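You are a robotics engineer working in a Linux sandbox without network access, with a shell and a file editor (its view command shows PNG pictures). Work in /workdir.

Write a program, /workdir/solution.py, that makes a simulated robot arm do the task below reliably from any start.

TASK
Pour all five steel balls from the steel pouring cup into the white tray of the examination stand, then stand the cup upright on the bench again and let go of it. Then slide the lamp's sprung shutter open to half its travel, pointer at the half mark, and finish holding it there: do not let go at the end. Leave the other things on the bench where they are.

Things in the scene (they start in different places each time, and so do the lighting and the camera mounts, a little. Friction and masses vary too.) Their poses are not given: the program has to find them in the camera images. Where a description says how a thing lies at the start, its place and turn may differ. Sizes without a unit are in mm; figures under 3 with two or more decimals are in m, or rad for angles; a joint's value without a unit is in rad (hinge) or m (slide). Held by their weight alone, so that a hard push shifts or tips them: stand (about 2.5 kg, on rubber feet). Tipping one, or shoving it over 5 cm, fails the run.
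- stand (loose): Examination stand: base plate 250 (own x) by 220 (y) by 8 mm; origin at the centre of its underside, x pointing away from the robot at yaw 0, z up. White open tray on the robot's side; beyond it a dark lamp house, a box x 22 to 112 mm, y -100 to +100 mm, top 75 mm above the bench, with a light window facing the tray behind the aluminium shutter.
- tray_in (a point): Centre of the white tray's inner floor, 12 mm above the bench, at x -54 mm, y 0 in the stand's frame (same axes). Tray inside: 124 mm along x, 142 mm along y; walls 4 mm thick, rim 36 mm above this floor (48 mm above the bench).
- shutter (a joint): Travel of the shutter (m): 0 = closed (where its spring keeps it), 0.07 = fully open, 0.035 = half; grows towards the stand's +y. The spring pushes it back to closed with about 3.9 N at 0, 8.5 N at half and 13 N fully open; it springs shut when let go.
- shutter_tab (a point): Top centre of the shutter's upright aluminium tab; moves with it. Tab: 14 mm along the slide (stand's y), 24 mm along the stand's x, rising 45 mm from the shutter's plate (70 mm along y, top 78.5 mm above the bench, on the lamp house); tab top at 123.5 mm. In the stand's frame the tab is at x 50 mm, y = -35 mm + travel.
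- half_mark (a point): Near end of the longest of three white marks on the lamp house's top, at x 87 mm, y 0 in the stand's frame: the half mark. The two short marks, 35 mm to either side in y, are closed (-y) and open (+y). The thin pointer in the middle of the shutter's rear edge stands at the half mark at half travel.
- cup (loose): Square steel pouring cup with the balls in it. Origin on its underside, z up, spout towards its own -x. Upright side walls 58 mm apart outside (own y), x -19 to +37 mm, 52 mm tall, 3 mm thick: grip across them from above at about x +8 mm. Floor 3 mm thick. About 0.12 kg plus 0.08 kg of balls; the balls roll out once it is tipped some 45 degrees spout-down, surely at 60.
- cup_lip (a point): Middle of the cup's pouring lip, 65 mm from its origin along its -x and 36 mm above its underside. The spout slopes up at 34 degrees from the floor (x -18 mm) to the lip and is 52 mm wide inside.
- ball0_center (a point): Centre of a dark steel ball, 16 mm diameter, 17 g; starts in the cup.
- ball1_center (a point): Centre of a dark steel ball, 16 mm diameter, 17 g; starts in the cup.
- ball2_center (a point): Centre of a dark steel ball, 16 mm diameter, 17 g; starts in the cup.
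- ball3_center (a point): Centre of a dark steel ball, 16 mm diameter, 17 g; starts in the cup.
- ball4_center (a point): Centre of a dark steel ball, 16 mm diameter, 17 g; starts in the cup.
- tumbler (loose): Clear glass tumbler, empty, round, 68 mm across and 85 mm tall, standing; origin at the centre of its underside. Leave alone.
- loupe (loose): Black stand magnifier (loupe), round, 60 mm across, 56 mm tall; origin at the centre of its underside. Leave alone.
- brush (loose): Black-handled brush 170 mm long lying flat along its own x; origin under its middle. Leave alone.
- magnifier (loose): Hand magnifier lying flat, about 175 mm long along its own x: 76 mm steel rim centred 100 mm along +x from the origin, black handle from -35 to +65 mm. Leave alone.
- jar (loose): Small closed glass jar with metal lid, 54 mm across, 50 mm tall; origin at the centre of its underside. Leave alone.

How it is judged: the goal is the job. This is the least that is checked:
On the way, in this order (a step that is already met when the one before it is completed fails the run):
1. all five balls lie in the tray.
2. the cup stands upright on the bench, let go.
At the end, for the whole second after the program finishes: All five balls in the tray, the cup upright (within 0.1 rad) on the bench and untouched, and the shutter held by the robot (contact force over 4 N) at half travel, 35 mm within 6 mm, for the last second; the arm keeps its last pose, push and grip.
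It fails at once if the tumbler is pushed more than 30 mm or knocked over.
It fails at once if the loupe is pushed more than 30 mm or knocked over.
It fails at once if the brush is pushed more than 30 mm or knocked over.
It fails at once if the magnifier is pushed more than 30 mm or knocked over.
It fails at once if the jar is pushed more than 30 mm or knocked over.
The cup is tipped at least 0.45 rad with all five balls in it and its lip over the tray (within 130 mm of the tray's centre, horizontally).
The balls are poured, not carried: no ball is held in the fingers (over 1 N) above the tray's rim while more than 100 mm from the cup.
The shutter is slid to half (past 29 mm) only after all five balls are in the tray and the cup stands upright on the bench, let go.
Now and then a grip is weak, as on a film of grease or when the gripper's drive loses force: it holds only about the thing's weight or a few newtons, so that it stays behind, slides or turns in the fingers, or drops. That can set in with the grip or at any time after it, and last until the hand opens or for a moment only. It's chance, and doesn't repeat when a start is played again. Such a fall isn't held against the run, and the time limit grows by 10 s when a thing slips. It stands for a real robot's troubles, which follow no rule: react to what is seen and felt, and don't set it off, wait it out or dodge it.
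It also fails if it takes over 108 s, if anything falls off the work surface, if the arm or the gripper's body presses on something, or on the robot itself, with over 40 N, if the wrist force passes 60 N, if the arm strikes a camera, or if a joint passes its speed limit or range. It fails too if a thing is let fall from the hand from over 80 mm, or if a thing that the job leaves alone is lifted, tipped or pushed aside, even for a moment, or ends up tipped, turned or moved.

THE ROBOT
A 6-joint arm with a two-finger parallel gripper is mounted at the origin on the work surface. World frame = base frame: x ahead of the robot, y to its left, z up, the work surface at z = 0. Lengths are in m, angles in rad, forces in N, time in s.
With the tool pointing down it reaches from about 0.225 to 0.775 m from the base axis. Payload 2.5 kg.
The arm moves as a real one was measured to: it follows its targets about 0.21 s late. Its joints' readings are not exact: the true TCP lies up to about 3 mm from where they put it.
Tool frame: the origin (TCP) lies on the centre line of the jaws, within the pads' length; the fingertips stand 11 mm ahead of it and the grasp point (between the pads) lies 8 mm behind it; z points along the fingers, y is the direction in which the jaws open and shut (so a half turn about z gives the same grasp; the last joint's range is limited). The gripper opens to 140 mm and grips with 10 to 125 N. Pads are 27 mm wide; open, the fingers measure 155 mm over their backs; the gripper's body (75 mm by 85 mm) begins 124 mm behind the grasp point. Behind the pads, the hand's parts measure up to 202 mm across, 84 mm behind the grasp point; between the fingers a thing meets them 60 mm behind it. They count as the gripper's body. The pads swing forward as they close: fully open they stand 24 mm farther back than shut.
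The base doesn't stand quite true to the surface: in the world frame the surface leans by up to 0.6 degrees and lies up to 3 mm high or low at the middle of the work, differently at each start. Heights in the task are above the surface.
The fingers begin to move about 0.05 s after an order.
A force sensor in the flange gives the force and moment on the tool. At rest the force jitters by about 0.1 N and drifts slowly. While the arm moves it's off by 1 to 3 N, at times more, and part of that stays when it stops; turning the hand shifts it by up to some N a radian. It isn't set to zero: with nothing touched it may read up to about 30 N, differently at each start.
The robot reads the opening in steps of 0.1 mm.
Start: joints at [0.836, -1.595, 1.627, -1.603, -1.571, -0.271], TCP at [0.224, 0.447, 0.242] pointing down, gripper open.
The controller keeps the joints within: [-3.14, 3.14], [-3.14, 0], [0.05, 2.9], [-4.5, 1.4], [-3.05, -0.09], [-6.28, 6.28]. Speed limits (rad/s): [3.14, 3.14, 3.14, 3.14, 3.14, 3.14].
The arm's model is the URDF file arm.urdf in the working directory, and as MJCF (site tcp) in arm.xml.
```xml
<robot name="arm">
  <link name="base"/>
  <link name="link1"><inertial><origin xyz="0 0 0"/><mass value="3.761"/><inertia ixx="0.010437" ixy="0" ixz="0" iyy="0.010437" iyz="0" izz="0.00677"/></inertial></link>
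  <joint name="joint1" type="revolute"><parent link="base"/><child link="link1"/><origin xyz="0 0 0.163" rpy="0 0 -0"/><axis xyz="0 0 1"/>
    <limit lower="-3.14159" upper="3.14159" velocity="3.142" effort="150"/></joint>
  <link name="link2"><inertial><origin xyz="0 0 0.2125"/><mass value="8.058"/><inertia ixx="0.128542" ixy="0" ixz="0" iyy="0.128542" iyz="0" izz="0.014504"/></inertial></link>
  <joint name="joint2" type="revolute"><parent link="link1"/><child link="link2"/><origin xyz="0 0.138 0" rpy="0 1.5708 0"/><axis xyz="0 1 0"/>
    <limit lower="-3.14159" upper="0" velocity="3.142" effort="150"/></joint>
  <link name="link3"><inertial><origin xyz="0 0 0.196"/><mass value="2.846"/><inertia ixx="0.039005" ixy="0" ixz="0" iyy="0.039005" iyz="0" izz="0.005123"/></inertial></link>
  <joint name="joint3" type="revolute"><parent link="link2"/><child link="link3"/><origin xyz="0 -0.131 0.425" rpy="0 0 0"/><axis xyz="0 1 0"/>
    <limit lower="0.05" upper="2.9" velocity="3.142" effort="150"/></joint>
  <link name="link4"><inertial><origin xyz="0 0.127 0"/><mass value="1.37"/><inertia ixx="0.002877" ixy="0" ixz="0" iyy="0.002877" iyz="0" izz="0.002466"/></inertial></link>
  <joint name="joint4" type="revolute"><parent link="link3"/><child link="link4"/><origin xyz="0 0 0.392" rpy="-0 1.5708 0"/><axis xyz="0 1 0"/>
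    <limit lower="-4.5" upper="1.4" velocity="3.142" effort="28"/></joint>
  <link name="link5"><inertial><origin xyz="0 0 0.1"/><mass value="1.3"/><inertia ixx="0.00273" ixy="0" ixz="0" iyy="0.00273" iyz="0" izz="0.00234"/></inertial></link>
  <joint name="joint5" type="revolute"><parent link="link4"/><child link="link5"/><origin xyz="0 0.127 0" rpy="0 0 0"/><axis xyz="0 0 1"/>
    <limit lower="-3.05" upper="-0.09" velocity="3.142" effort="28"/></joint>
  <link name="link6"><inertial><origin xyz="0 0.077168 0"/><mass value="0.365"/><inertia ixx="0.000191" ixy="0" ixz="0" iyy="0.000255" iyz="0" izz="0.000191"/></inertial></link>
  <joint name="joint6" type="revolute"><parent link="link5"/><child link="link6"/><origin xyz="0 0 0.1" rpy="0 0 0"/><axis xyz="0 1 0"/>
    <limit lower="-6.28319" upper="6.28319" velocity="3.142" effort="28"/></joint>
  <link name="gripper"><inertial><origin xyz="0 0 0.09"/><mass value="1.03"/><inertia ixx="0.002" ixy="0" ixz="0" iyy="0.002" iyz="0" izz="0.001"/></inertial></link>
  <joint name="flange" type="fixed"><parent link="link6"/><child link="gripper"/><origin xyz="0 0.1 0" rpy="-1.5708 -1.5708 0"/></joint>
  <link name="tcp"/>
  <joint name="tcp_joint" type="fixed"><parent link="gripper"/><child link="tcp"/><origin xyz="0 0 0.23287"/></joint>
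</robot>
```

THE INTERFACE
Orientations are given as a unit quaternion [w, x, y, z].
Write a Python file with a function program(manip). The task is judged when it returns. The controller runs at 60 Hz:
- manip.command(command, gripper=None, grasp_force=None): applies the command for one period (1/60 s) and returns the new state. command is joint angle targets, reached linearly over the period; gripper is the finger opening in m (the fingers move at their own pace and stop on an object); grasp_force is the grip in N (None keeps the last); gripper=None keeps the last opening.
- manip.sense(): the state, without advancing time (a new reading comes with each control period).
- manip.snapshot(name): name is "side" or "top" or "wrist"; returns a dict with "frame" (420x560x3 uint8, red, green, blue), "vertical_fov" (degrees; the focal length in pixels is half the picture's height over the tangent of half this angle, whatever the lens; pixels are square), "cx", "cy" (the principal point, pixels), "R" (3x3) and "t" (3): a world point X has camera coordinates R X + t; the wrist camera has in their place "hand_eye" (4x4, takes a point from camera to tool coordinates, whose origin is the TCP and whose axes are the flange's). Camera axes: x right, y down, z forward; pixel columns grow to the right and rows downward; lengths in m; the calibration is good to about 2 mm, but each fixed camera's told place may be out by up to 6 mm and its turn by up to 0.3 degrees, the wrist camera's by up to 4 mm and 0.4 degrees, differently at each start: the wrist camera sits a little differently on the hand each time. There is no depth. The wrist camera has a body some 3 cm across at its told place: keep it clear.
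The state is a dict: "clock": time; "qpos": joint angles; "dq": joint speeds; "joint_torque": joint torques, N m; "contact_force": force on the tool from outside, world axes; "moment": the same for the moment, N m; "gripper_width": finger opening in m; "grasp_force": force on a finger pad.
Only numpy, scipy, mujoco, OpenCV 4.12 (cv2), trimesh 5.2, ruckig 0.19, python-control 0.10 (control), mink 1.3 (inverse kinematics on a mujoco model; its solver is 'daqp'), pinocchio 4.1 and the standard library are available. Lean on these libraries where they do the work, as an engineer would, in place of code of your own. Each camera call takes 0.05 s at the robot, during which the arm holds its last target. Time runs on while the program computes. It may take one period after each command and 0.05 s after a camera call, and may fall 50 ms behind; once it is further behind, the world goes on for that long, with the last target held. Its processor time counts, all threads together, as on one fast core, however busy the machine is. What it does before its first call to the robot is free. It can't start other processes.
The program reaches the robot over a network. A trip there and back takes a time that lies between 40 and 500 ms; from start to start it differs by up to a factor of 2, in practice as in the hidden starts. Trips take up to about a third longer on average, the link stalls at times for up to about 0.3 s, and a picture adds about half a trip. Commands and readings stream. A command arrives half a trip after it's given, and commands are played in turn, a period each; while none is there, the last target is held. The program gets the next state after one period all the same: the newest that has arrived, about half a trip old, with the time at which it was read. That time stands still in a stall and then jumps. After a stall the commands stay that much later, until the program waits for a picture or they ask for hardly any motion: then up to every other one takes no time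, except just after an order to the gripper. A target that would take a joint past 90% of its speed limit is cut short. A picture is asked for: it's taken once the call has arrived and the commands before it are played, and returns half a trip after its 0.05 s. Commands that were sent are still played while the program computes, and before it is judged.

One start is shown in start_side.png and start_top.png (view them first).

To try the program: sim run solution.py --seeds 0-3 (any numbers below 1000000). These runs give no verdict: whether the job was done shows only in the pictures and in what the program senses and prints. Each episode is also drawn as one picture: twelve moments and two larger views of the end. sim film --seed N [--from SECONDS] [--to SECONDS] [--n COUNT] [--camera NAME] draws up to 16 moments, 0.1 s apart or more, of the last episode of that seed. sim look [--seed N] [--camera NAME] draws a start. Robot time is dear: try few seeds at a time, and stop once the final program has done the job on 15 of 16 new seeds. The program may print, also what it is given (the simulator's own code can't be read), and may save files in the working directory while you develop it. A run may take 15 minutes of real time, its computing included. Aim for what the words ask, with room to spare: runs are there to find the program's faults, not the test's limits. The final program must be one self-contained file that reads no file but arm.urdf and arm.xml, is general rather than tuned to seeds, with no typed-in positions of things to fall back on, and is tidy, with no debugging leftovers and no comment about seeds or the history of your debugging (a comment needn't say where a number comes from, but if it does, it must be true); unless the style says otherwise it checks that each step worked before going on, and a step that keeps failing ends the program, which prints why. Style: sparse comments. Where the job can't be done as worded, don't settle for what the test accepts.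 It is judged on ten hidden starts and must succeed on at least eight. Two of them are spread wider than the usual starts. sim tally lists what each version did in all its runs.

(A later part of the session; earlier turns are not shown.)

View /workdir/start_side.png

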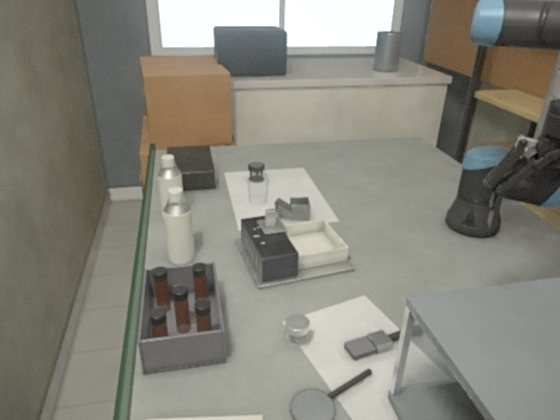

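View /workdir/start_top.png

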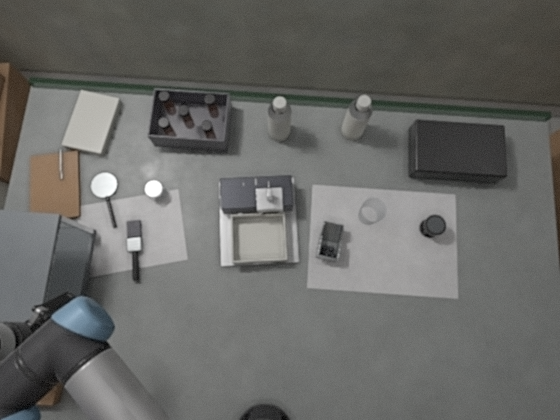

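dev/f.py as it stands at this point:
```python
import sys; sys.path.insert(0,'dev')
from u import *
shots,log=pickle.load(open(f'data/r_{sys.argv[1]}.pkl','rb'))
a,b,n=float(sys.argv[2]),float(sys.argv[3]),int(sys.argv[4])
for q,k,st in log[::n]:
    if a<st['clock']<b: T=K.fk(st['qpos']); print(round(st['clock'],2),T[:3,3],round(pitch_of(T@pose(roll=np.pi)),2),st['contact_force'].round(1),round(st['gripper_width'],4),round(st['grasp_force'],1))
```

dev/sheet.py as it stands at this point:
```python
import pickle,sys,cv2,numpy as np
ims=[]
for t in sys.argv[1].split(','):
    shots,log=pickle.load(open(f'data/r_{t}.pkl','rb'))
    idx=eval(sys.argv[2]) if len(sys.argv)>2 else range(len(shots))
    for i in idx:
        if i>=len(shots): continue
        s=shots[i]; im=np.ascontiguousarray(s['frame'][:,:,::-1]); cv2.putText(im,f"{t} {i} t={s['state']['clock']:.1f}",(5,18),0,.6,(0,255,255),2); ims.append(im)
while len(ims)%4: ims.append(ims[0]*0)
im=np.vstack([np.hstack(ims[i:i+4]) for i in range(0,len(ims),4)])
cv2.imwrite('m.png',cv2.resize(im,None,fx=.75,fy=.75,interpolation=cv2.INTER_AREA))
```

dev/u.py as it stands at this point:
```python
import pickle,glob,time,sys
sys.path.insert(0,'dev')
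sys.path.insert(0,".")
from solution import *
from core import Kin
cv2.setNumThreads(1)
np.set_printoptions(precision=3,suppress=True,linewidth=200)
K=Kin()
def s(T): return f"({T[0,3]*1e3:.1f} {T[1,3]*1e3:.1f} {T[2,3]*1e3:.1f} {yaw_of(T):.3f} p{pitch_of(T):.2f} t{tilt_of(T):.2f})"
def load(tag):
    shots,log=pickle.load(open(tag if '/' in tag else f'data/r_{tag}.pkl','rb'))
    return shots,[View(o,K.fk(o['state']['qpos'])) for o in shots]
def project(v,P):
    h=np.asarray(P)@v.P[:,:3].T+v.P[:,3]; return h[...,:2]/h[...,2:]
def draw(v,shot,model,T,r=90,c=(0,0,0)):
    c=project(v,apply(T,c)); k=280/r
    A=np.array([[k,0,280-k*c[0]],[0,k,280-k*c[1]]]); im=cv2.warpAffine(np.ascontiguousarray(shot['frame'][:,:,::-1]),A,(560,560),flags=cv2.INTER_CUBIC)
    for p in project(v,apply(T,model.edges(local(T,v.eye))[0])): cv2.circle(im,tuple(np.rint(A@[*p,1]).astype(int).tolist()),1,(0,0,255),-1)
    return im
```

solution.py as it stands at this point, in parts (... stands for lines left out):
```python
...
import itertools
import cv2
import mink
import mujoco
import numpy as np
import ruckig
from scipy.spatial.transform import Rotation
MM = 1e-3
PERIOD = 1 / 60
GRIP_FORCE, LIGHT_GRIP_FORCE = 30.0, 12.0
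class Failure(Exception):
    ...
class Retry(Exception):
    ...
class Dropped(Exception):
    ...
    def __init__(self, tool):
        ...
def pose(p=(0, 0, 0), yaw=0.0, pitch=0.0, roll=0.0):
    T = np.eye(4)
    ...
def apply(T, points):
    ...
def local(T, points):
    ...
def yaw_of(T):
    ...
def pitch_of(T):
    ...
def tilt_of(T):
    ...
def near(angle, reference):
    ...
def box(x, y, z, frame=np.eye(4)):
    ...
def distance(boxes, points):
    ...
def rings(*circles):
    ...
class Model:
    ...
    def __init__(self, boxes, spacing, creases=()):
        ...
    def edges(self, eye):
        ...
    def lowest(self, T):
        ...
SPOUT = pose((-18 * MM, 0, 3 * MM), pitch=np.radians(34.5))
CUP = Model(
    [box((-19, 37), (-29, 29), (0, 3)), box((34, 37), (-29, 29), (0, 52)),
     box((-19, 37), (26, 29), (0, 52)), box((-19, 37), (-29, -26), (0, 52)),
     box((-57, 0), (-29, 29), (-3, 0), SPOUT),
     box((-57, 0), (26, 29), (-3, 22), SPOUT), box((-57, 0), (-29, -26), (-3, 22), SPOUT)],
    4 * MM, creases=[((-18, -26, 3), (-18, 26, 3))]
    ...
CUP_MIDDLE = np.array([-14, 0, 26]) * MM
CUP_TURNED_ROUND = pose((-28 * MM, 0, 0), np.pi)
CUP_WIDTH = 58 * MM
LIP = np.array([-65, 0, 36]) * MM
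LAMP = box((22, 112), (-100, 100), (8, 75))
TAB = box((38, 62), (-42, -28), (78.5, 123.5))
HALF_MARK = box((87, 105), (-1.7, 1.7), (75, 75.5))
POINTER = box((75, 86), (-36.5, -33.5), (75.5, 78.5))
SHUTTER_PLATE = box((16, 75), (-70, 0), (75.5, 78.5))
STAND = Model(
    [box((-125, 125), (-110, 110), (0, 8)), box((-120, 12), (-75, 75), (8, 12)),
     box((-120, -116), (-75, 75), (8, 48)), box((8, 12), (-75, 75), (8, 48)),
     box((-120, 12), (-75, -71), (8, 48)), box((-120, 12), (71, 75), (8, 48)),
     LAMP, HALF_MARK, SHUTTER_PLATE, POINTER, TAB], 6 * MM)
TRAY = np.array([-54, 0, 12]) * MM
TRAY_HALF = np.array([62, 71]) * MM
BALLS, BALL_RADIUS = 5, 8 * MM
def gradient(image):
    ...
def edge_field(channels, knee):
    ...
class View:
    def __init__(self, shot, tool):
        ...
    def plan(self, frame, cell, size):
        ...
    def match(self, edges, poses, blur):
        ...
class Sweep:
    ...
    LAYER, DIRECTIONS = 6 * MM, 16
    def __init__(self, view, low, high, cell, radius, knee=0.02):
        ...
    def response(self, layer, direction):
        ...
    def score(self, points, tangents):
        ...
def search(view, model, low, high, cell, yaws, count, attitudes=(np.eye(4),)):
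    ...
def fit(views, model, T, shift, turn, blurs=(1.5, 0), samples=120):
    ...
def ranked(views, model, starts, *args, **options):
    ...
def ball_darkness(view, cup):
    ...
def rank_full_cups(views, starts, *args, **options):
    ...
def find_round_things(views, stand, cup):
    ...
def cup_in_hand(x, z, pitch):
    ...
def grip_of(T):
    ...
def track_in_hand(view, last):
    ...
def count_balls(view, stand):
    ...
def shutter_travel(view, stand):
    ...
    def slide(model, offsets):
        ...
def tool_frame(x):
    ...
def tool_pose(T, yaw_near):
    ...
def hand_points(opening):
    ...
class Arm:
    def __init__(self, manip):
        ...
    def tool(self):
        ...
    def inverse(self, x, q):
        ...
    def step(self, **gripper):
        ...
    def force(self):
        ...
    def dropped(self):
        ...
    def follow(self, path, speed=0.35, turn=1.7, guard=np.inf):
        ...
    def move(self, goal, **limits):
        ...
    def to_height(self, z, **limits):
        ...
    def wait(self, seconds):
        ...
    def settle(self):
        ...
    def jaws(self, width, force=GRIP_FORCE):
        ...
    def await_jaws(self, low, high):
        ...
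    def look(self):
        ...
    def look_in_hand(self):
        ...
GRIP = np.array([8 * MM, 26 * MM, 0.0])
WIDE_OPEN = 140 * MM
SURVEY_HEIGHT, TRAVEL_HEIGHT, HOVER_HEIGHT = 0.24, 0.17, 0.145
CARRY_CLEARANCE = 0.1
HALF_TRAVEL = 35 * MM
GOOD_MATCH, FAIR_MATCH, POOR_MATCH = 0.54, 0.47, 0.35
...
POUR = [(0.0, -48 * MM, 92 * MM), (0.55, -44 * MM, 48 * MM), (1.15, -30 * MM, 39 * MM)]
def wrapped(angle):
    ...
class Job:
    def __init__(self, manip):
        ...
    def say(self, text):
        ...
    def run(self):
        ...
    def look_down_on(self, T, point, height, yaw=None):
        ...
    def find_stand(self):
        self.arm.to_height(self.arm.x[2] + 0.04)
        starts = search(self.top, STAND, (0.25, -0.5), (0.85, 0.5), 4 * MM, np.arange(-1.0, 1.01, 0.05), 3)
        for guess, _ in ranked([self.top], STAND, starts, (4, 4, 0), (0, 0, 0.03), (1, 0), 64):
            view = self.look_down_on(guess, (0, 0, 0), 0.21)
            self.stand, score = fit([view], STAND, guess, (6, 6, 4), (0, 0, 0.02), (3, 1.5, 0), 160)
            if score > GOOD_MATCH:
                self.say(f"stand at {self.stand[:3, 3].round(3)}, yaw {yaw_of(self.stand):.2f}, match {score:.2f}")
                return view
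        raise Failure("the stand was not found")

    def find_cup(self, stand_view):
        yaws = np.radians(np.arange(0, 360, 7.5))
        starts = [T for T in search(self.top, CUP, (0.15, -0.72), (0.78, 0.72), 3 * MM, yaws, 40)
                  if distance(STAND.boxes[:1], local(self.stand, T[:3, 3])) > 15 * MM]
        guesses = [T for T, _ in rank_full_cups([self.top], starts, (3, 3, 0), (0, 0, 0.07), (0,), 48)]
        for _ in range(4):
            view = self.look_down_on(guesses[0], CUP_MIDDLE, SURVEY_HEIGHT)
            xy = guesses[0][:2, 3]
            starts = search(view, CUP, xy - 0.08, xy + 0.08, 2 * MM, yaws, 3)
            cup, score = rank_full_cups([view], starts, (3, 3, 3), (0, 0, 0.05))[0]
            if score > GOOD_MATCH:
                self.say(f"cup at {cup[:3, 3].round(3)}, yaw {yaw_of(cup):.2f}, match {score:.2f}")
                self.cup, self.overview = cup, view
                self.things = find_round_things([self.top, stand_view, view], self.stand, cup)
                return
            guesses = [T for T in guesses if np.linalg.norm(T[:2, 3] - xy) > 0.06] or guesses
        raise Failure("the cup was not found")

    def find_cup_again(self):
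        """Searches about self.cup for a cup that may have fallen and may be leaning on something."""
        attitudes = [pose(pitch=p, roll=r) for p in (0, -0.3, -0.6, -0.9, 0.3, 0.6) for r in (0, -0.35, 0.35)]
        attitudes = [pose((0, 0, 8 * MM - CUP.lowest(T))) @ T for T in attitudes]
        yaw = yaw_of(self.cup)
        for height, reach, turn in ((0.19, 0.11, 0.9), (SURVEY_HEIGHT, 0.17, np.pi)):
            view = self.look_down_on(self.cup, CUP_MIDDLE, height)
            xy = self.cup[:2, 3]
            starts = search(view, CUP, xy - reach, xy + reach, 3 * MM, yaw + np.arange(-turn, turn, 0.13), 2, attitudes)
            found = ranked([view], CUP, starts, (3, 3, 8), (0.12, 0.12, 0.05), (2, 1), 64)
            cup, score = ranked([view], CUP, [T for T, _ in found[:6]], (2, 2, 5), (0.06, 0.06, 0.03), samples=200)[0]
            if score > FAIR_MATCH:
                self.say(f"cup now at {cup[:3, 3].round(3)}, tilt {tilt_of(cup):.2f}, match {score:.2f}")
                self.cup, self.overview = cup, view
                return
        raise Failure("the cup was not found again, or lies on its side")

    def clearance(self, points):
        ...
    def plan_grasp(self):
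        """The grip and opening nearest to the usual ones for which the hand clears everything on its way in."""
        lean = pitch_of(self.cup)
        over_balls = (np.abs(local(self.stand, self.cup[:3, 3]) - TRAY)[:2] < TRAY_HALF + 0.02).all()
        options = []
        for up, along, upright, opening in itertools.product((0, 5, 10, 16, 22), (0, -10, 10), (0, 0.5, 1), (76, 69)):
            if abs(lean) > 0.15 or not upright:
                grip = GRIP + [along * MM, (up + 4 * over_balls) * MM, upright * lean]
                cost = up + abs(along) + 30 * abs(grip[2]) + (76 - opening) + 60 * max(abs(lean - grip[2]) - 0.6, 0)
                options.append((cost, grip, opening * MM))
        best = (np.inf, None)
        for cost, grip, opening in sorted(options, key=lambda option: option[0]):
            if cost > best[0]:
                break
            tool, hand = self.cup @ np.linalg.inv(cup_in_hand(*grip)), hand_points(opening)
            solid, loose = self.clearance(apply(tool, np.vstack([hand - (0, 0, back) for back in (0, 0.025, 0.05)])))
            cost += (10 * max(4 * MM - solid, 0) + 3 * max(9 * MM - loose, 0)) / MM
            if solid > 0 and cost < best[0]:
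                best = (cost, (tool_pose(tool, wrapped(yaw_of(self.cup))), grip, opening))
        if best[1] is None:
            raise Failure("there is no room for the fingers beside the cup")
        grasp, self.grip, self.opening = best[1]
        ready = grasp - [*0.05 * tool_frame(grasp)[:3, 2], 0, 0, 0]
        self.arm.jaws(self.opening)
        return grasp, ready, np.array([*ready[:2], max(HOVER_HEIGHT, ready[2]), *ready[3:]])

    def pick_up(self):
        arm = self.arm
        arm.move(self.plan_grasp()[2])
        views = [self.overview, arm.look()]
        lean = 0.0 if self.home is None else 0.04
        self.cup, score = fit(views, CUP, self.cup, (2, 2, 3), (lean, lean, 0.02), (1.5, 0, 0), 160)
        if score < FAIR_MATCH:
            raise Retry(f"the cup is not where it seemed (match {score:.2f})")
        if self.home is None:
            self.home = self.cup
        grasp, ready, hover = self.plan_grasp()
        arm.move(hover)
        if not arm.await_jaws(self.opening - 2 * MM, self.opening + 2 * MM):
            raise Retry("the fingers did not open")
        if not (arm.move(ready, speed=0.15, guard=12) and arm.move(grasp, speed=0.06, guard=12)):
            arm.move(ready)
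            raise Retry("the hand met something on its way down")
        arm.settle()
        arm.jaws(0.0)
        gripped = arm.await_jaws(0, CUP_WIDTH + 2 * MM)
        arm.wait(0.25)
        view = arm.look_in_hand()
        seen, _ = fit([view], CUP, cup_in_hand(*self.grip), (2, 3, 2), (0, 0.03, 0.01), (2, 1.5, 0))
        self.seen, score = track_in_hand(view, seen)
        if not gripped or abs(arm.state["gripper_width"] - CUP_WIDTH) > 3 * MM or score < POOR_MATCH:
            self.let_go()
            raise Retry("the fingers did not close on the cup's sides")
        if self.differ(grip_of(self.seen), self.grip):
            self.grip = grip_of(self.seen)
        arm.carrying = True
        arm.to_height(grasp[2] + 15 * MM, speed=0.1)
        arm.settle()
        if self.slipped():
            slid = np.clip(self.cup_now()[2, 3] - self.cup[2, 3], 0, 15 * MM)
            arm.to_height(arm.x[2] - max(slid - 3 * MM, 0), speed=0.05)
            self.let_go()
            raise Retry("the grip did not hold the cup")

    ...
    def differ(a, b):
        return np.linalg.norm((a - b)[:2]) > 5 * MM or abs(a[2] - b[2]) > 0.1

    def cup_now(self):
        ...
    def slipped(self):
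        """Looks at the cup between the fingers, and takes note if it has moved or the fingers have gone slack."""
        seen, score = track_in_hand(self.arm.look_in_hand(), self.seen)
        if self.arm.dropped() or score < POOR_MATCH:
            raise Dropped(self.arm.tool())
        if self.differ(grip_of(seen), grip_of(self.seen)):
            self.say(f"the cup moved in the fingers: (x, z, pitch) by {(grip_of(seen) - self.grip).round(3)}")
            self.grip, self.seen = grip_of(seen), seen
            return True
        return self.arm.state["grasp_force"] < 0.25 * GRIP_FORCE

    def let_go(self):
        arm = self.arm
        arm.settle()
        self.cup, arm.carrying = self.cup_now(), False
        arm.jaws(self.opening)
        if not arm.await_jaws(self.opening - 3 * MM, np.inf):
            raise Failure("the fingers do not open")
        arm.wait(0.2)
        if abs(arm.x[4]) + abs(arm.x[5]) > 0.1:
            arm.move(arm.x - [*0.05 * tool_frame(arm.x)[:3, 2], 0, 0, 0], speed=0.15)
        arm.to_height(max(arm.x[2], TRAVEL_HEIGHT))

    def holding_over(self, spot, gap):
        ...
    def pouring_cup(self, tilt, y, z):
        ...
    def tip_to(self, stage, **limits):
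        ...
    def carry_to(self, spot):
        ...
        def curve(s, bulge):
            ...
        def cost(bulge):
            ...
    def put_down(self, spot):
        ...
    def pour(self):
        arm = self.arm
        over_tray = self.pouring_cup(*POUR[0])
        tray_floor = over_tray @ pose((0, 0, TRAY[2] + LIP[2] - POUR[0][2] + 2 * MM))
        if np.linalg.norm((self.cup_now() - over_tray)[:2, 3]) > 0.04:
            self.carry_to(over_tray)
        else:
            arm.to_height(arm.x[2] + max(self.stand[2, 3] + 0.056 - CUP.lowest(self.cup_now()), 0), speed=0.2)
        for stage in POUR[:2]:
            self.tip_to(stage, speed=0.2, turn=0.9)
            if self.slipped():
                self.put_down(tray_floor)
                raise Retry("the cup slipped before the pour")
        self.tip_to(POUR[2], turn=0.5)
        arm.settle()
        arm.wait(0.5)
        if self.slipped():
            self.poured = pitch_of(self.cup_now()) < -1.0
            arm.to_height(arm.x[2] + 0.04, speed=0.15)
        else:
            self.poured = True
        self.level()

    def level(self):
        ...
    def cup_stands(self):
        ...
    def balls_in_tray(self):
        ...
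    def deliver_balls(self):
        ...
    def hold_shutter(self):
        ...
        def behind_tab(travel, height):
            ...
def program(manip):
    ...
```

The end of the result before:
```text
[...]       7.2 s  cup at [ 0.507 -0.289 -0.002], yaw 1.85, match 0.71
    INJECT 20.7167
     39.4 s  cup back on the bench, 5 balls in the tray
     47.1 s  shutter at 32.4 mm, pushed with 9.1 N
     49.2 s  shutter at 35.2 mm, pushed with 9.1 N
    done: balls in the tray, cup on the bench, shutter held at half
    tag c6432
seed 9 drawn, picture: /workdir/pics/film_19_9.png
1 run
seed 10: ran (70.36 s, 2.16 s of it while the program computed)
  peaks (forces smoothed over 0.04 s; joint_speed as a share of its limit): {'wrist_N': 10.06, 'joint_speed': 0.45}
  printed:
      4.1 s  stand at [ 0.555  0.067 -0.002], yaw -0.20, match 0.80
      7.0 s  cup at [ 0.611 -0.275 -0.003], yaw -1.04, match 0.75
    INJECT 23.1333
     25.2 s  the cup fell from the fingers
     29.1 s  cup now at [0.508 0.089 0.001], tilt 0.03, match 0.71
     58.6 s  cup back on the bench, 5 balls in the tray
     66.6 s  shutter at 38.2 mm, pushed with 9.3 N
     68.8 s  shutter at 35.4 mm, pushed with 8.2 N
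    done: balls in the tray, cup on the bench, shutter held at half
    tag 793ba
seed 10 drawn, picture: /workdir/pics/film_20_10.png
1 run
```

```bash
cd /workdir; python dev/f.py c6432 20.5 25 20; python dev/f.py b19c7 29 35 15; python dev/sheet.py b19c7,793ba 'range(6,14)'
```

View /workdir/m.png

```text
20.6 [ 0.434 -0.041  0.085] -0.55 [-4.8 -1.  -8.2] 0.0568 32.2
20.93 [ 0.434 -0.041  0.085] -0.56 [-4.2 -1.1 -7.8] 0.0568 32.2
21.26 [ 0.434 -0.044  0.088] -0.65 [-4.2 -0.9 -8.5] 0.0579 4.7
21.6 [ 0.435 -0.049  0.093] -0.82 [-4.6 -1.1 -8.6] 0.0579 4.7
21.93 [ 0.436 -0.054  0.098] -0.98 [-4.9 -0.7 -7.6] 0.0579 3.1
22.27 [ 0.436 -0.058  0.103] -1.12 [-5.1 -1.7 -8.1] 0.0579 3.1
22.6 [ 0.436 -0.059  0.104] -1.15 [-4.1 -1.5 -7.9] 0.0579 3.1
22.93 [ 0.437 -0.059  0.104] -1.15 [-4.6 -1.7 -7.7] 0.0579 3.1
23.27 [ 0.436 -0.059  0.104] -1.15 [-4.  -1.9 -7.8] 0.0579 3.1
24.12 [ 0.436 -0.059  0.104] -1.15 [-4.4 -1.8 -7.8] 0.0579 3.1
24.45 [ 0.436 -0.059  0.112] -1.15 [-3.7 -1.6 -8.5] 0.0579 3.1
24.78 [ 0.437 -0.059  0.138] -1.15 [-4.6 -1.5 -7.6] 0.0579 3.1
29.09 [ 0.483 -0.122  0.023] 0.0 [9.3 1.6 7.3] 0.076 0.0
29.34 [ 0.483 -0.122  0.023] 0.0 [9.3 1.4 7.8] 0.076 0.0
29.59 [ 0.483 -0.122  0.024] 0.0 [ 9.   1.5 13.4] 0.0583 29.8
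30.41 [ 0.483 -0.122  0.024] 0.0 [ 9.2  1.4 13.6] 0.0583 29.8
30.66 [ 0.483 -0.122  0.024] 0.0 [ 9.   1.2 13.5] 0.0583 29.8
30.91 [ 0.483 -0.122  0.024] 0.0 [9.3 1.6 5. ] 0.0583 29.8
31.16 [ 0.483 -0.122  0.032] 0.0 [9.4 1.7 4.9] 0.0583 29.8
31.41 [ 0.483 -0.122  0.037] 0.0 [9.4 0.9 4.9] 0.0583 29.8
32.22 [ 0.483 -0.122  0.038] 0.0 [9.5 1.3 5.2] 0.0583 29.8
32.47 [ 0.483 -0.122  0.038] 0.0 [9.5 1.2 4.8] 0.0583 29.8
32.71 [ 0.483 -0.122  0.038] 0.0 [9.6 1.2 5.9] 0.0583 29.8
32.97 [ 0.483 -0.122  0.033] 0.0 [9.5 1.  5.6] 0.0583 29.8
33.22 [ 0.483 -0.122  0.027] 0.0 [9.5 1.4 5.8] 0.0583 29.8
33.47 [ 0.483 -0.122  0.026] 0.0 [9.3 1.4 5.7] 0.0583 29.8
33.72 [ 0.483 -0.122  0.026] 0.0 [9.2 1.4 5.6] 0.0583 29.8
33.96 [ 0.483 -0.122  0.026] 0.0 [9.3 1.2 7.5] 0.076 0.0
34.22 [ 0.483 -0.122  0.026] 0.0 [9.2 1.3 7.5] 0.076 0.0
34.47 [ 0.483 -0.122  0.026] 0.0 [9.3 1.1 7.5] 0.076 0.0
34.71 [ 0.483 -0.122  0.032] 0.0 [8.7 2.1 6.3] 0.076 0.0
34.97 [ 0.484 -0.122  0.079] 0.0 [9.5 1.1 7. ] 0.076 0.0
```

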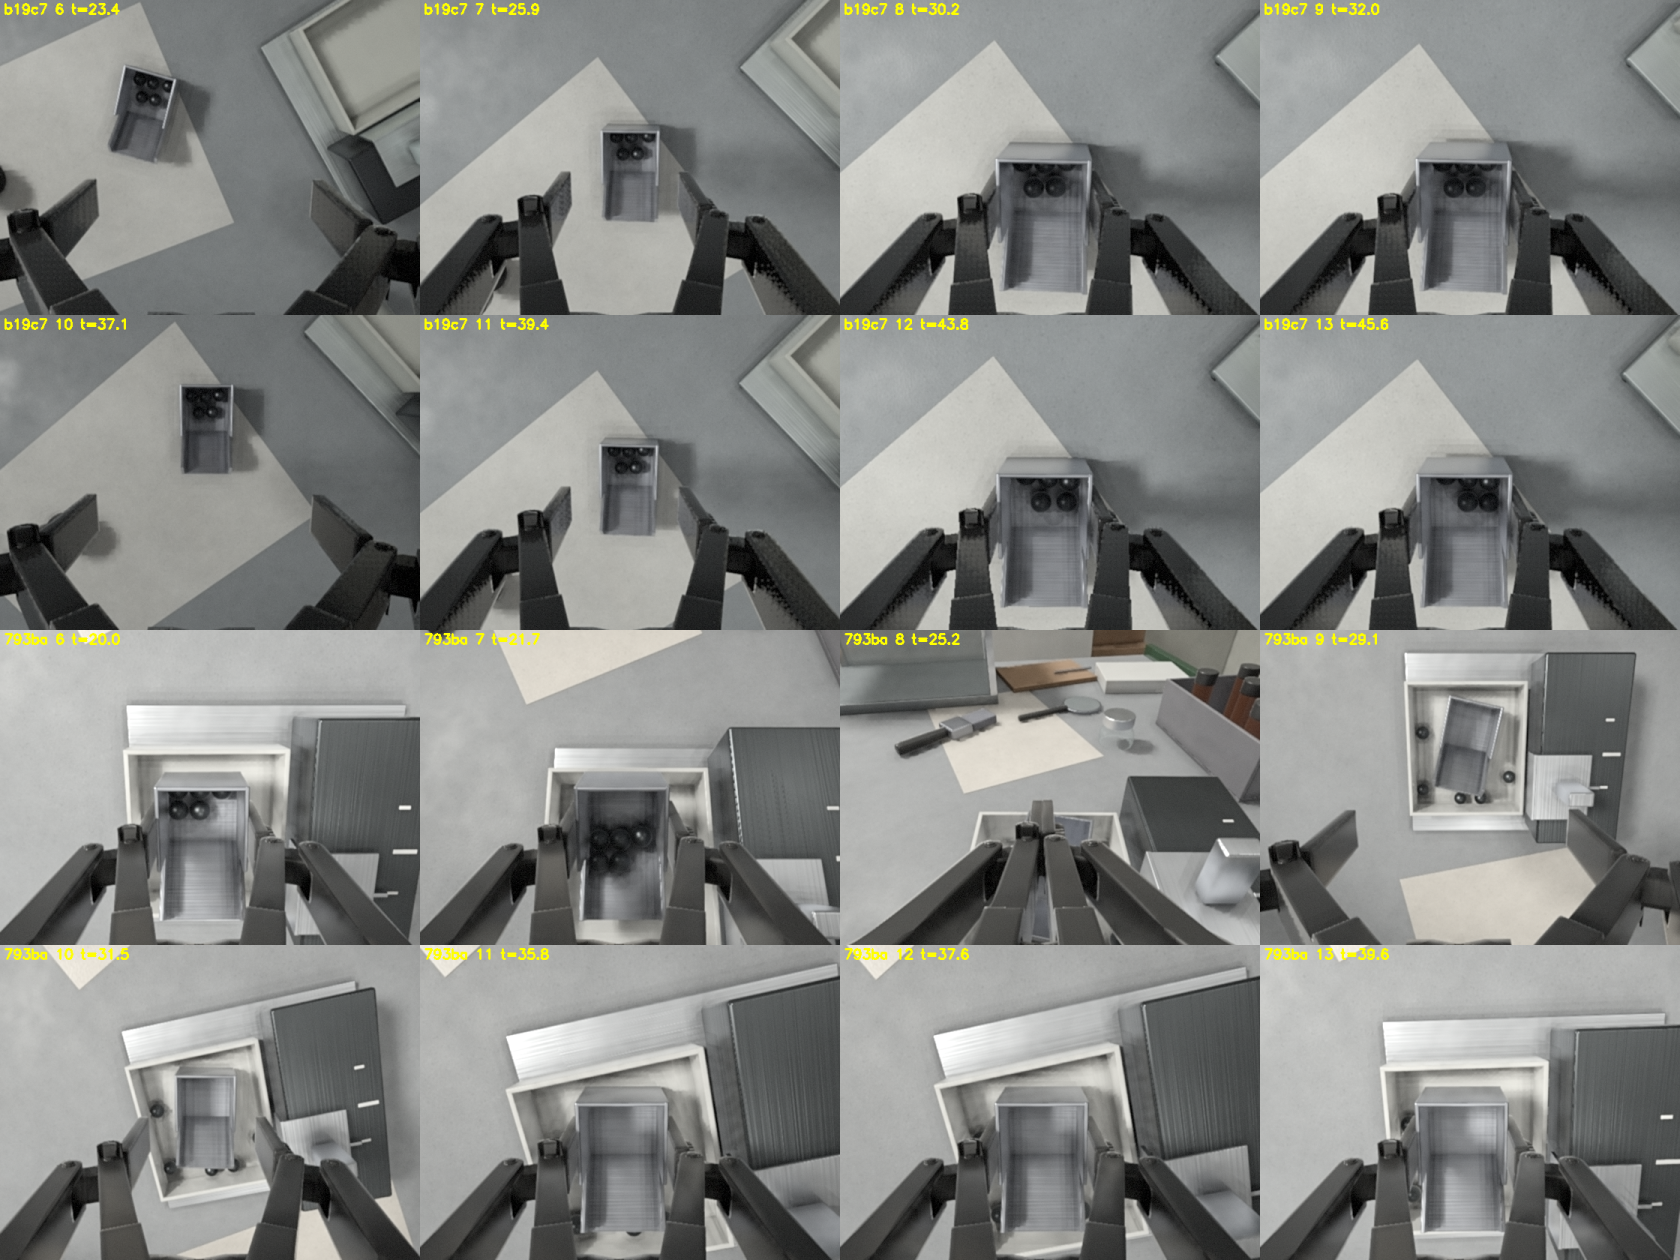

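```bash
cd /workdir; python - <<'E'
s=open('solution.py').read()
def rep(a,b):
    global s
    assert s.count(a)==1,(s.count(a),a); s=s.replace(a,b)
rep('''        lean = 0.0 if self.home is None else 0.04
        self.cup, score = fit(views, CUP, self.cup, (2, 2, 3), (lean, lean, 0.02), (1.5, 0, 0), 160)
''','''        if self.home is not None:
            self.cup, score = fit(views, CUP, self.cup, (3, 3, 7), (0.05, 0.05, 0.02), (2.5, 1.5, 0), 200)
        if tilt_of(self.cup) < 0.12:
            upright = pose(self.cup[:3, 3], yaw_of(self.cup))
            self.cup, score = fit(views, CUP, upright, (2, 2, 3), (0, 0, 0.02), (1.5, 0, 0), 160)
''')
rep('''        seen, _ = fit([view], CUP, cup_in_hand(*self.grip), (2, 3, 2), (0, 0.03, 0.01), (2, 1.5, 0))
''','''        starts = [cup_in_hand(*self.grip + (0, dz * MM, 0)) for dz in (-4, 0, 4)]
        seen, _ = ranked([view], CUP, starts, (2, 3, 2), (0.01, 0.03, 0.01), (2, 1.5, 0, 0))[0]
''')
rep("> 5 * MM or abs(a[2] - b[2]) > 0.1","> 6 * MM or abs(a[2] - b[2]) > 0.12")
rep('''        if self.arm.dropped() or score < POOR_MATCH:
            raise Dropped(self.arm.tool())
''','''        if self.arm.dropped():
            raise Dropped(self.arm.tool())
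        if score < POOR_MATCH:
            return True
''')
rep('''                arm.jaws(self.opening)
                arm.await_jaws(self.opening - 3 * MM, np.inf)
''','''                arm.settle()
                if arm.state["gripper_width"] > 2 * MM:
                    arm.jaws(self.opening)
                    arm.await_jaws(self.opening - 3 * MM, np.inf)
''')
rep('''        yaw = yaw_of(self.cup)
        for height, reach, turn in ((0.19, 0.11, 0.9), (SURVEY_HEIGHT, 0.17, np.pi)):
            view = self.look_down_on(self.cup, CUP_MIDDLE, height)
            xy = self.cup[:2, 3]
            starts = search(view, CUP, xy - reach, xy + reach, 3 * MM, yaw + np.arange(-turn, turn, 0.13), 2, attitudes)
''','''        for guess, height, reach, turn in ((self.cup, 0.19, 0.11, 0.9), (self.cup, SURVEY_HEIGHT, 0.17, np.pi),
                                           (self.pouring_cup(*POUR[0]), SURVEY_HEIGHT, 0.17, np.pi)):
            view = self.look_down_on(guess, CUP_MIDDLE, height)
            xy, yaws = guess[:2, 3], yaw_of(guess) + np.arange(-turn, turn, 0.13)
            starts = search(view, CUP, xy - reach, xy + reach, 3 * MM, yaws, 2, attitudes)
''')
rep('''            if score > FAIR_MATCH:
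                self.say(f"cup now''','''            if score > GOOD_MATCH:
                self.say(f"cup now''')
rep('''        if np.linalg.norm((self.cup_now() - over_tray)[:2, 3]) > 0.04:
''','''        offset = np.linalg.inv(over_tray) @ self.cup_now()
        if np.linalg.norm(offset[:2, 3]) > 0.04 or abs(yaw_of(offset)) > 0.5:
''')
open('solution.py','w').write(s)
E
cat > dev/reach.py <<'E'
import sys; sys.path.insert(0,'dev')
from u import *
import solution as S
from multiprocessing import Pool
class M:
    def __init__(s): s.q=np.array([0.836,-1.595,1.627,-1.603,-1.571,-0.271]); s.t=0; s.Q=[]
    def sense(s): return dict(clock=s.t,qpos=s.q,dq=s.q*0,contact_force=np.zeros(3),gripper_width=.058,grasp_force=30)
    def command(s,q,**k): s.q=np.array(q); s.t+=1/60; s.Q.append(s.q); return s.sense()
def one(seed):
    r=np.random.default_rng(seed); m=M(); j=Job.__new__(Job); j.arm=Arm(m); j.arm.look=lambda:None; j.slipped=lambda:False
    j.stand=pose((r.uniform(.42,.66),r.uniform(-.12,.28),0),r.uniform(-.5,.5))
    while 1:
        j.cup=pose((r.uniform(.33,.68),r.uniform(-.56,-.08),0),r.uniform(-3.14,3.14))
        if np.hypot(*j.cup[:2,3])<.77 and distance(STAND.boxes,local(j.stand,apply(j.cup,CUP.points))).min()>.02: break
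    j.things=[]
    while len(j.things)<2:
        p=np.array([r.uniform(.33,.68),r.uniform(-.56,-.08),0])
        if np.linalg.norm(p-j.cup[:3,3])>.1 and distance(CUP.boxes,local(j.cup,p+[0,0,.04]))>.045 and distance(STAND.boxes,local(j.stand,p))>.05: j.things.append((p[:2],.034,.085))
    j.home=j.cup; j.poured=False
    try:
        j.look_down_on(j.stand,(0,0,0),.21); j.look_down_on(j.cup,CUP_MIDDLE,SURVEY_HEIGHT)
        g,rd,h=j.plan_grasp(); j.arm.move(h); j.arm.move(g); n0=len(m.Q); t0=m.t
        j.pour(); j.carry_to(j.home); n1=len(m.Q); j.put_down(j.home); j.look_down_on(j.stand,TRAY,.17)
    except Failure as e: return (seed,str(e))
    Q=np.array(m.Q); gap=1; hg=1; over=0
    for q in Q[n0:n1:4]:
        T=K.fk(q); P=apply(T@cup_in_hand(*j.grip),CUP.points[::5]); gap=min(gap,distance(STAND.boxes,local(j.stand,P)).min())
        hg=min(hg,*j.clearance(apply(T,hand_points(.058)[::3])))
        over+=any(np.linalg.norm(P[:,:2]-c,axis=1).min()<rr for c,rr,_ in j.things)
    return np.array([np.abs(np.diff(Q,axis=0)).max()*60,Q[:,2].max(),Q[:,2].min(),np.abs(Q[:,5]).max(),Q[:,4].max(),Q[:,4].min(),gap*1e3,hg*1e3,over*4/60,m.t,j.grip[1]*1e3,j.opening*1e3])
with Pool(4) as p: R=p.map(one,range(120))
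print([r for r in R if isinstance(r,tuple)]); A=np.array([r for r in R if not isinstance(r,tuple)])
print('speed q3max q3min q6 q5max q5min cupgap handgap over t gz open'); print(A.min(0)); print(np.median(A,0)); print(A.max(0)); print((A[:,8]>0).mean(),np.sort(A[:,7])[:6])
E
OMP_NUM_THREADS=1 python dev/reach.py
```

```text
[(0, 'the fingers do not open'), (1, 'the fingers do not open'), (2, 'the fingers do not open'), (3, 'the fingers do not open'), (4, 'the fingers do not open'), (5, 'the fingers do not open'), (6, 'the fingers do not open'), (7, 'the fingers do not open'), (8, 'the fingers do not open'), (9, 'the fingers do not open'), (10, 'the fingers do not open'), (11, 'the fingers do not open'), (12, 'the fingers do not open'), (13, 'the fingers do not open'), (14, 'the fingers do not open'), (15, 'the fingers do not open'), (16, 'the fingers do not open'), (17, 'the fingers do not open'), (18, 'the fingers do not open'), (19, 'the fingers do not open'), (20, 'the fingers do not open'), (21, 'the fingers do not open'), (22, 'the fingers do not open'), (23, 'the fingers do not open'), (24, 'the fingers do not open'), (25, 'the fingers do not open'), (26, 'the fingers do not open'), (27, 'the fingers do not open'), (28, 'the fingers do not open'), (29, 'the fingers do not open'), (30, 'the fingers do not open'), (31, 'the fingers do not open'), (32, 'the fingers do not open'), (33, 'the fingers do not open'), (34, 'the fingers do not open'), (35, 'the fingers do not open'), (36, 'the fingers do not open'), (37, 'the fingers do not open'), (38, 'the fingers do not open'), (39, 'the fingers do not open'), (40, 'the fingers do not open'), (41, 'the fingers do not open'), (42, 'the fingers do not open'), (43, 'the fingers do not open'), (44, 'the fingers do not open'), (45, 'the fingers do not open'), (46, 'the fingers do not open'), (47, 'the fingers do not open'), (48, 'the fingers do not open'), (49, 'the fingers do not open'), (50, 'the fingers do not open'),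 (51, 'the fingers do not open'), (52, 'the fingers do not open'), (53, 'the fingers do not open'), (54, 'the fingers do not open'), (55, 'the fingers do not open'), (56, 'the fingers do not open'), (57, 'the fingers do not open'), (58, 'the fingers do not open'), (59, 'the fingers do not open'), (60, 'the fingers do not open'), (61, 'the fingers do not open'), (62, 'the fingers do not open'), (63, 'the fingers do not open'), (64, 'the fingers do not open'), (65, 'the fingers do not open'), (66, 'the fingers do not open'), (67, 'the fingers do not open'), (68, 'the fingers do not open'), (69, 'the fingers do not open'), (70, 'the fingers do not open'), (71, 'the fingers do not open'), (72, 'the fingers do not open'), (73, 'the fingers do not open'), (74, 'the fingers do not open'), (75, 'the fingers do not open'), (76, 'the fingers do not open'), (77, 'the fingers do not open'), (78, 'the fingers do not open'), (79, 'the fingers do not open'), (80, 'the fingers do not open'), (81, 'the fingers do not open'), (82, 'the fingers do not open'), (83, 'the fingers do not open'), (84, 'the fingers do not open'), (85, 'the fingers do not open'), (86, 'the fingers do not open'), (87, 'the fingers do not open'), (88, 'the fingers do not open'), (89, 'the fingers do not open'), (90, 'the fingers do not open'), (91, 'the fingers do not open'), (92, 'the fingers do not open'), (93, 'the fingers do not open'), (94, 'the fingers do not open'), (95, 'the fingers do not open'), (96, 'the fingers do not open'), (97, 'the fingers do not open'), (98, 'the fingers do not open'), (99, 'the fingers do not open'), (100, 'the fingers do not open'), (101, 'the fingers do not open'), (102, 'the fingers do not open'), (103, 'the fingers do not open'), (104, 'the fingers do not open'), (105, 'the fingers do not open'), (106, 'the fingers do not open'), (107, 'the fingers do not open'), (108, 'the fingers do not open'), (109, 'the fingers do not open'), (110, 'the fingers do not open'), (111, 'the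 fingers do not open'), (112, 'the fingers do not open'), (113, 'the fingers do not open'), (114, 'the fingers do not open'), (115, 'the fingers do not open'), (116, 'the fingers do not open'), (117, 'the fingers do not open'), (118, 'the fingers do not open'), (119, 'the fingers do not open')]
speed q3max q3min q6 q5max q5min cupgap handgap over t gz open
Traceback (most recent call last):
  File "/workdir/dev/reach.py", line 33, in <module>
    print('speed q3max q3min q6 q5max q5min cupgap handgap over t gz open'); print(A.min(0)); print(np.median(A,0)); print(A.max(0)); print((A[:,8]>0).mean(),np.sort(A[:,7])[:6])
                                                                                   ~~~~~^^^
ValueError: zero-size array to reduction operation minimum which has no identity
```

```bash
cd /workdir; sed -i 's/j.slipped=lambda:False/j.slipped=lambda:False; j.arm.await_jaws=lambda *a:True/; s/if isinstance(r,tuple)\]); A/if isinstance(r,tuple)][:12]); A/' dev/reach.py; OMP_NUM_THREADS=1 python dev/reach.py
```

```text
[]
speed q3max q3min q6 q5max q5min cupgap handgap over t gz open
[ 0.974  1.713  0.683  1.356 -1.216 -1.571 17.745 18.008  0.    19.417 26.    76.   ]
[ 1.952  2.158  1.326  2.903 -0.738 -1.571 17.969 18.008  0.    24.033 26.    76.   ]
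[ 2.102  2.578  1.627  5.434 -0.421 -1.571 17.987 18.689  1.067 31.783 36.    76.   ]
0.03333333333333333 [18.008 18.008 18.008 18.008 18.008 18.008]
```

```bash
cd /workdir; cat solution.py dev/rec.py > dev/run.py; sim run dev/run.py --seeds 11-18 | grep -v drawn
```

```text
seed 11: ran (55.76 s, 1.55 s of it while the program computed)
  peaks (forces smoothed over 0.04 s; joint_speed as a share of its limit): {'wrist_N': 9.07, 'joint_speed': 0.66}
  printed:
      3.5 s  stand at [ 0.426  0.175 -0.008], yaw -0.26, match 0.76
      8.2 s  cup at [ 0.457 -0.497 -0.003], yaw -2.66, match 0.72
     44.6 s  cup back on the bench, 5 balls in the tray
     52.2 s  shutter at 33.0 mm, pushed with 8.9 N
     54.3 s  shutter at 35.2 mm, pushed with 9.5 N
    done: balls in the tray, cup on the bench, shutter held at half
    tag 6d866
seed 12: ran (54.28 s, 1.87 s of it while the program computed)
  peaks (forces smoothed over 0.04 s; joint_speed as a share of its limit): {'wrist_N': 9.33, 'joint_speed': 0.66}
  printed:
      4.2 s  stand at [0.563 0.06  0.001], yaw -0.18, match 0.83
      8.8 s  cup at [ 0.352 -0.366 -0.002], yaw -2.80, match 0.75
     42.6 s  cup back on the bench, 5 balls in the tray
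     50.6 s  shutter at 33.6 mm, pushed with 8.8 N
     52.8 s  shutter at 34.8 mm, pushed with 9.1 N
    done: balls in the tray, cup on the bench, shutter held at half
    tag a7109
seed 13: ran (47.02 s, 1.41 s of it while the program computed)
  peaks (forces smoothed over 0.04 s; joint_speed as a share of its limit): {'wrist_N': 9.54, 'joint_speed': 0.33}
  printed:
      4.0 s  stand at [ 0.575  0.02  -0.   ], yaw -0.14, match 0.78
      6.9 s  cup at [ 0.462 -0.31   0.002], yaw -0.32, match 0.71
     35.8 s  cup back on the bench, 5 balls in the tray
     43.3 s  shutter at 30.6 mm, pushed with 8.3 N
     45.5 s  shutter at 35.2 mm, pushed with 9.7 N
    done: balls in the tray, cup on the bench, shutter held at half
    tag 59c81
seed 14: ran (69.12 s, 2.86 s of it while the program computed)
  peaks (forces smoothed over 0.04 s; joint_speed as a share of its limit): {'wrist_N': 3.31, 'joint_speed': 0.4}
  printed:
      4.0 s  stand at [ 0.628 -0.006 -0.001], yaw 0.20, match 0.80
      6.8 s  cup at [ 0.553 -0.264  0.004], yaw 0.73, match 0.63
     35.8 s  cup back on the bench, 4 balls in the tray
     38.1 s  cup now at [ 0.556 -0.266  0.001], tilt 0.05, match 0.71
     67.6 s  cup back on the bench, 4 balls in the tray
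    stopped: only 4 balls are in the tray after pouring twice
    tag 98055
seed 15: ran (49.37 s, 1.43 s of it while the program computed)
  peaks (forces smoothed over 0.04 s; joint_speed as a share of its limit): {'wrist_N': 11.86, 'joint_speed': 0.66}
  printed:
      3.6 s  stand at [ 0.543  0.195 -0.001], yaw -0.26, match 0.80
      7.4 s  cup at [ 0.551 -0.152 -0.008], yaw 2.54, match 0.70
     38.3 s  cup back on the bench, 5 balls in the tray
     45.8 s  shutter at 37.4 mm, pushed with 9.5 N
     47.9 s  shutter at 35.4 mm, pushed with 8.1 N
    done: balls in the tray, cup on the bench, shutter held at half
    tag 00fe1
seed 16: ran (58.01 s, 1.45 s of it while the program computed)
  peaks (forces smoothed over 0.04 s; joint_speed as a share of its limit): {'wrist_N': 8.95, 'joint_speed': 0.66}
  printed:
      4.0 s  stand at [0.595 0.107 0.003], yaw 0.09, match 0.78
      8.8 s  cup at [ 0.543 -0.4    0.008], yaw -1.78, match 0.64
     46.5 s  cup back on the bench, 5 balls in the tray
     54.3 s  shutter at 32.4 mm, pushed with 8.7 N
     56.5 s  shutter at 35.2 mm, pushed with 8.6 N
    done: balls in the tray, cup on the bench, shutter held at half
    tag b6ff8
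seed 17: ran (51.1 s, 1.43 s of it while the program computed)
  peaks (forces smoothed over 0.04 s; joint_speed as a share of its limit): {'wrist_N': 14.29, 'joint_speed': 0.64}
  printed:
      4.0 s  stand at [ 0.526 -0.048  0.001], yaw -0.08, match 0.71
      8.0 s  cup at [ 0.488 -0.386 -0.002], yaw -2.87, match 0.73
     40.3 s  cup back on the bench, 5 balls in the tray
     47.6 s  shutter at 33.8 mm, pushed with 8.8 N
     49.6 s  shutter at 35.0 mm, pushed with 9.1 N
    done: balls in the tray, cup on the bench, shutter held at half
    tag 12bf9
seed 18: ran (55.81 s, 1.61 s of it while the program computed)
  peaks (forces smoothed over 0.04 s; joint_speed as a share of its limit): {'wrist_N': 10.42, 'joint_speed': 0.66}
  printed:
      4.3 s  stand at [0.576 0.103 0.002], yaw -0.24, match 0.78
      8.4 s  cup at [ 0.445 -0.277 -0.   ], yaw 2.94, match 0.73
     44.5 s  cup back on the bench, 5 balls in the tray
     52.2 s  shutter at 32.8 mm, pushed with 8.9 N
     54.3 s  shutter at 35.0 mm, pushed with 9.3 N
    done: balls in the tray, cup on the bench, shutter held at half
    tag 89a6f
8 run
```

```bash
cd /workdir; python dev/sheet.py 98055 'list(range(6,14))+[22,23,24,25]'; ls pics | tail -9
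```

View /workdir/m.png

```text
look_14.png
look_2.png
look_3.png
look_4.png
look_5.png
look_6.png
look_7.png
look_8.png
look_9.png
```

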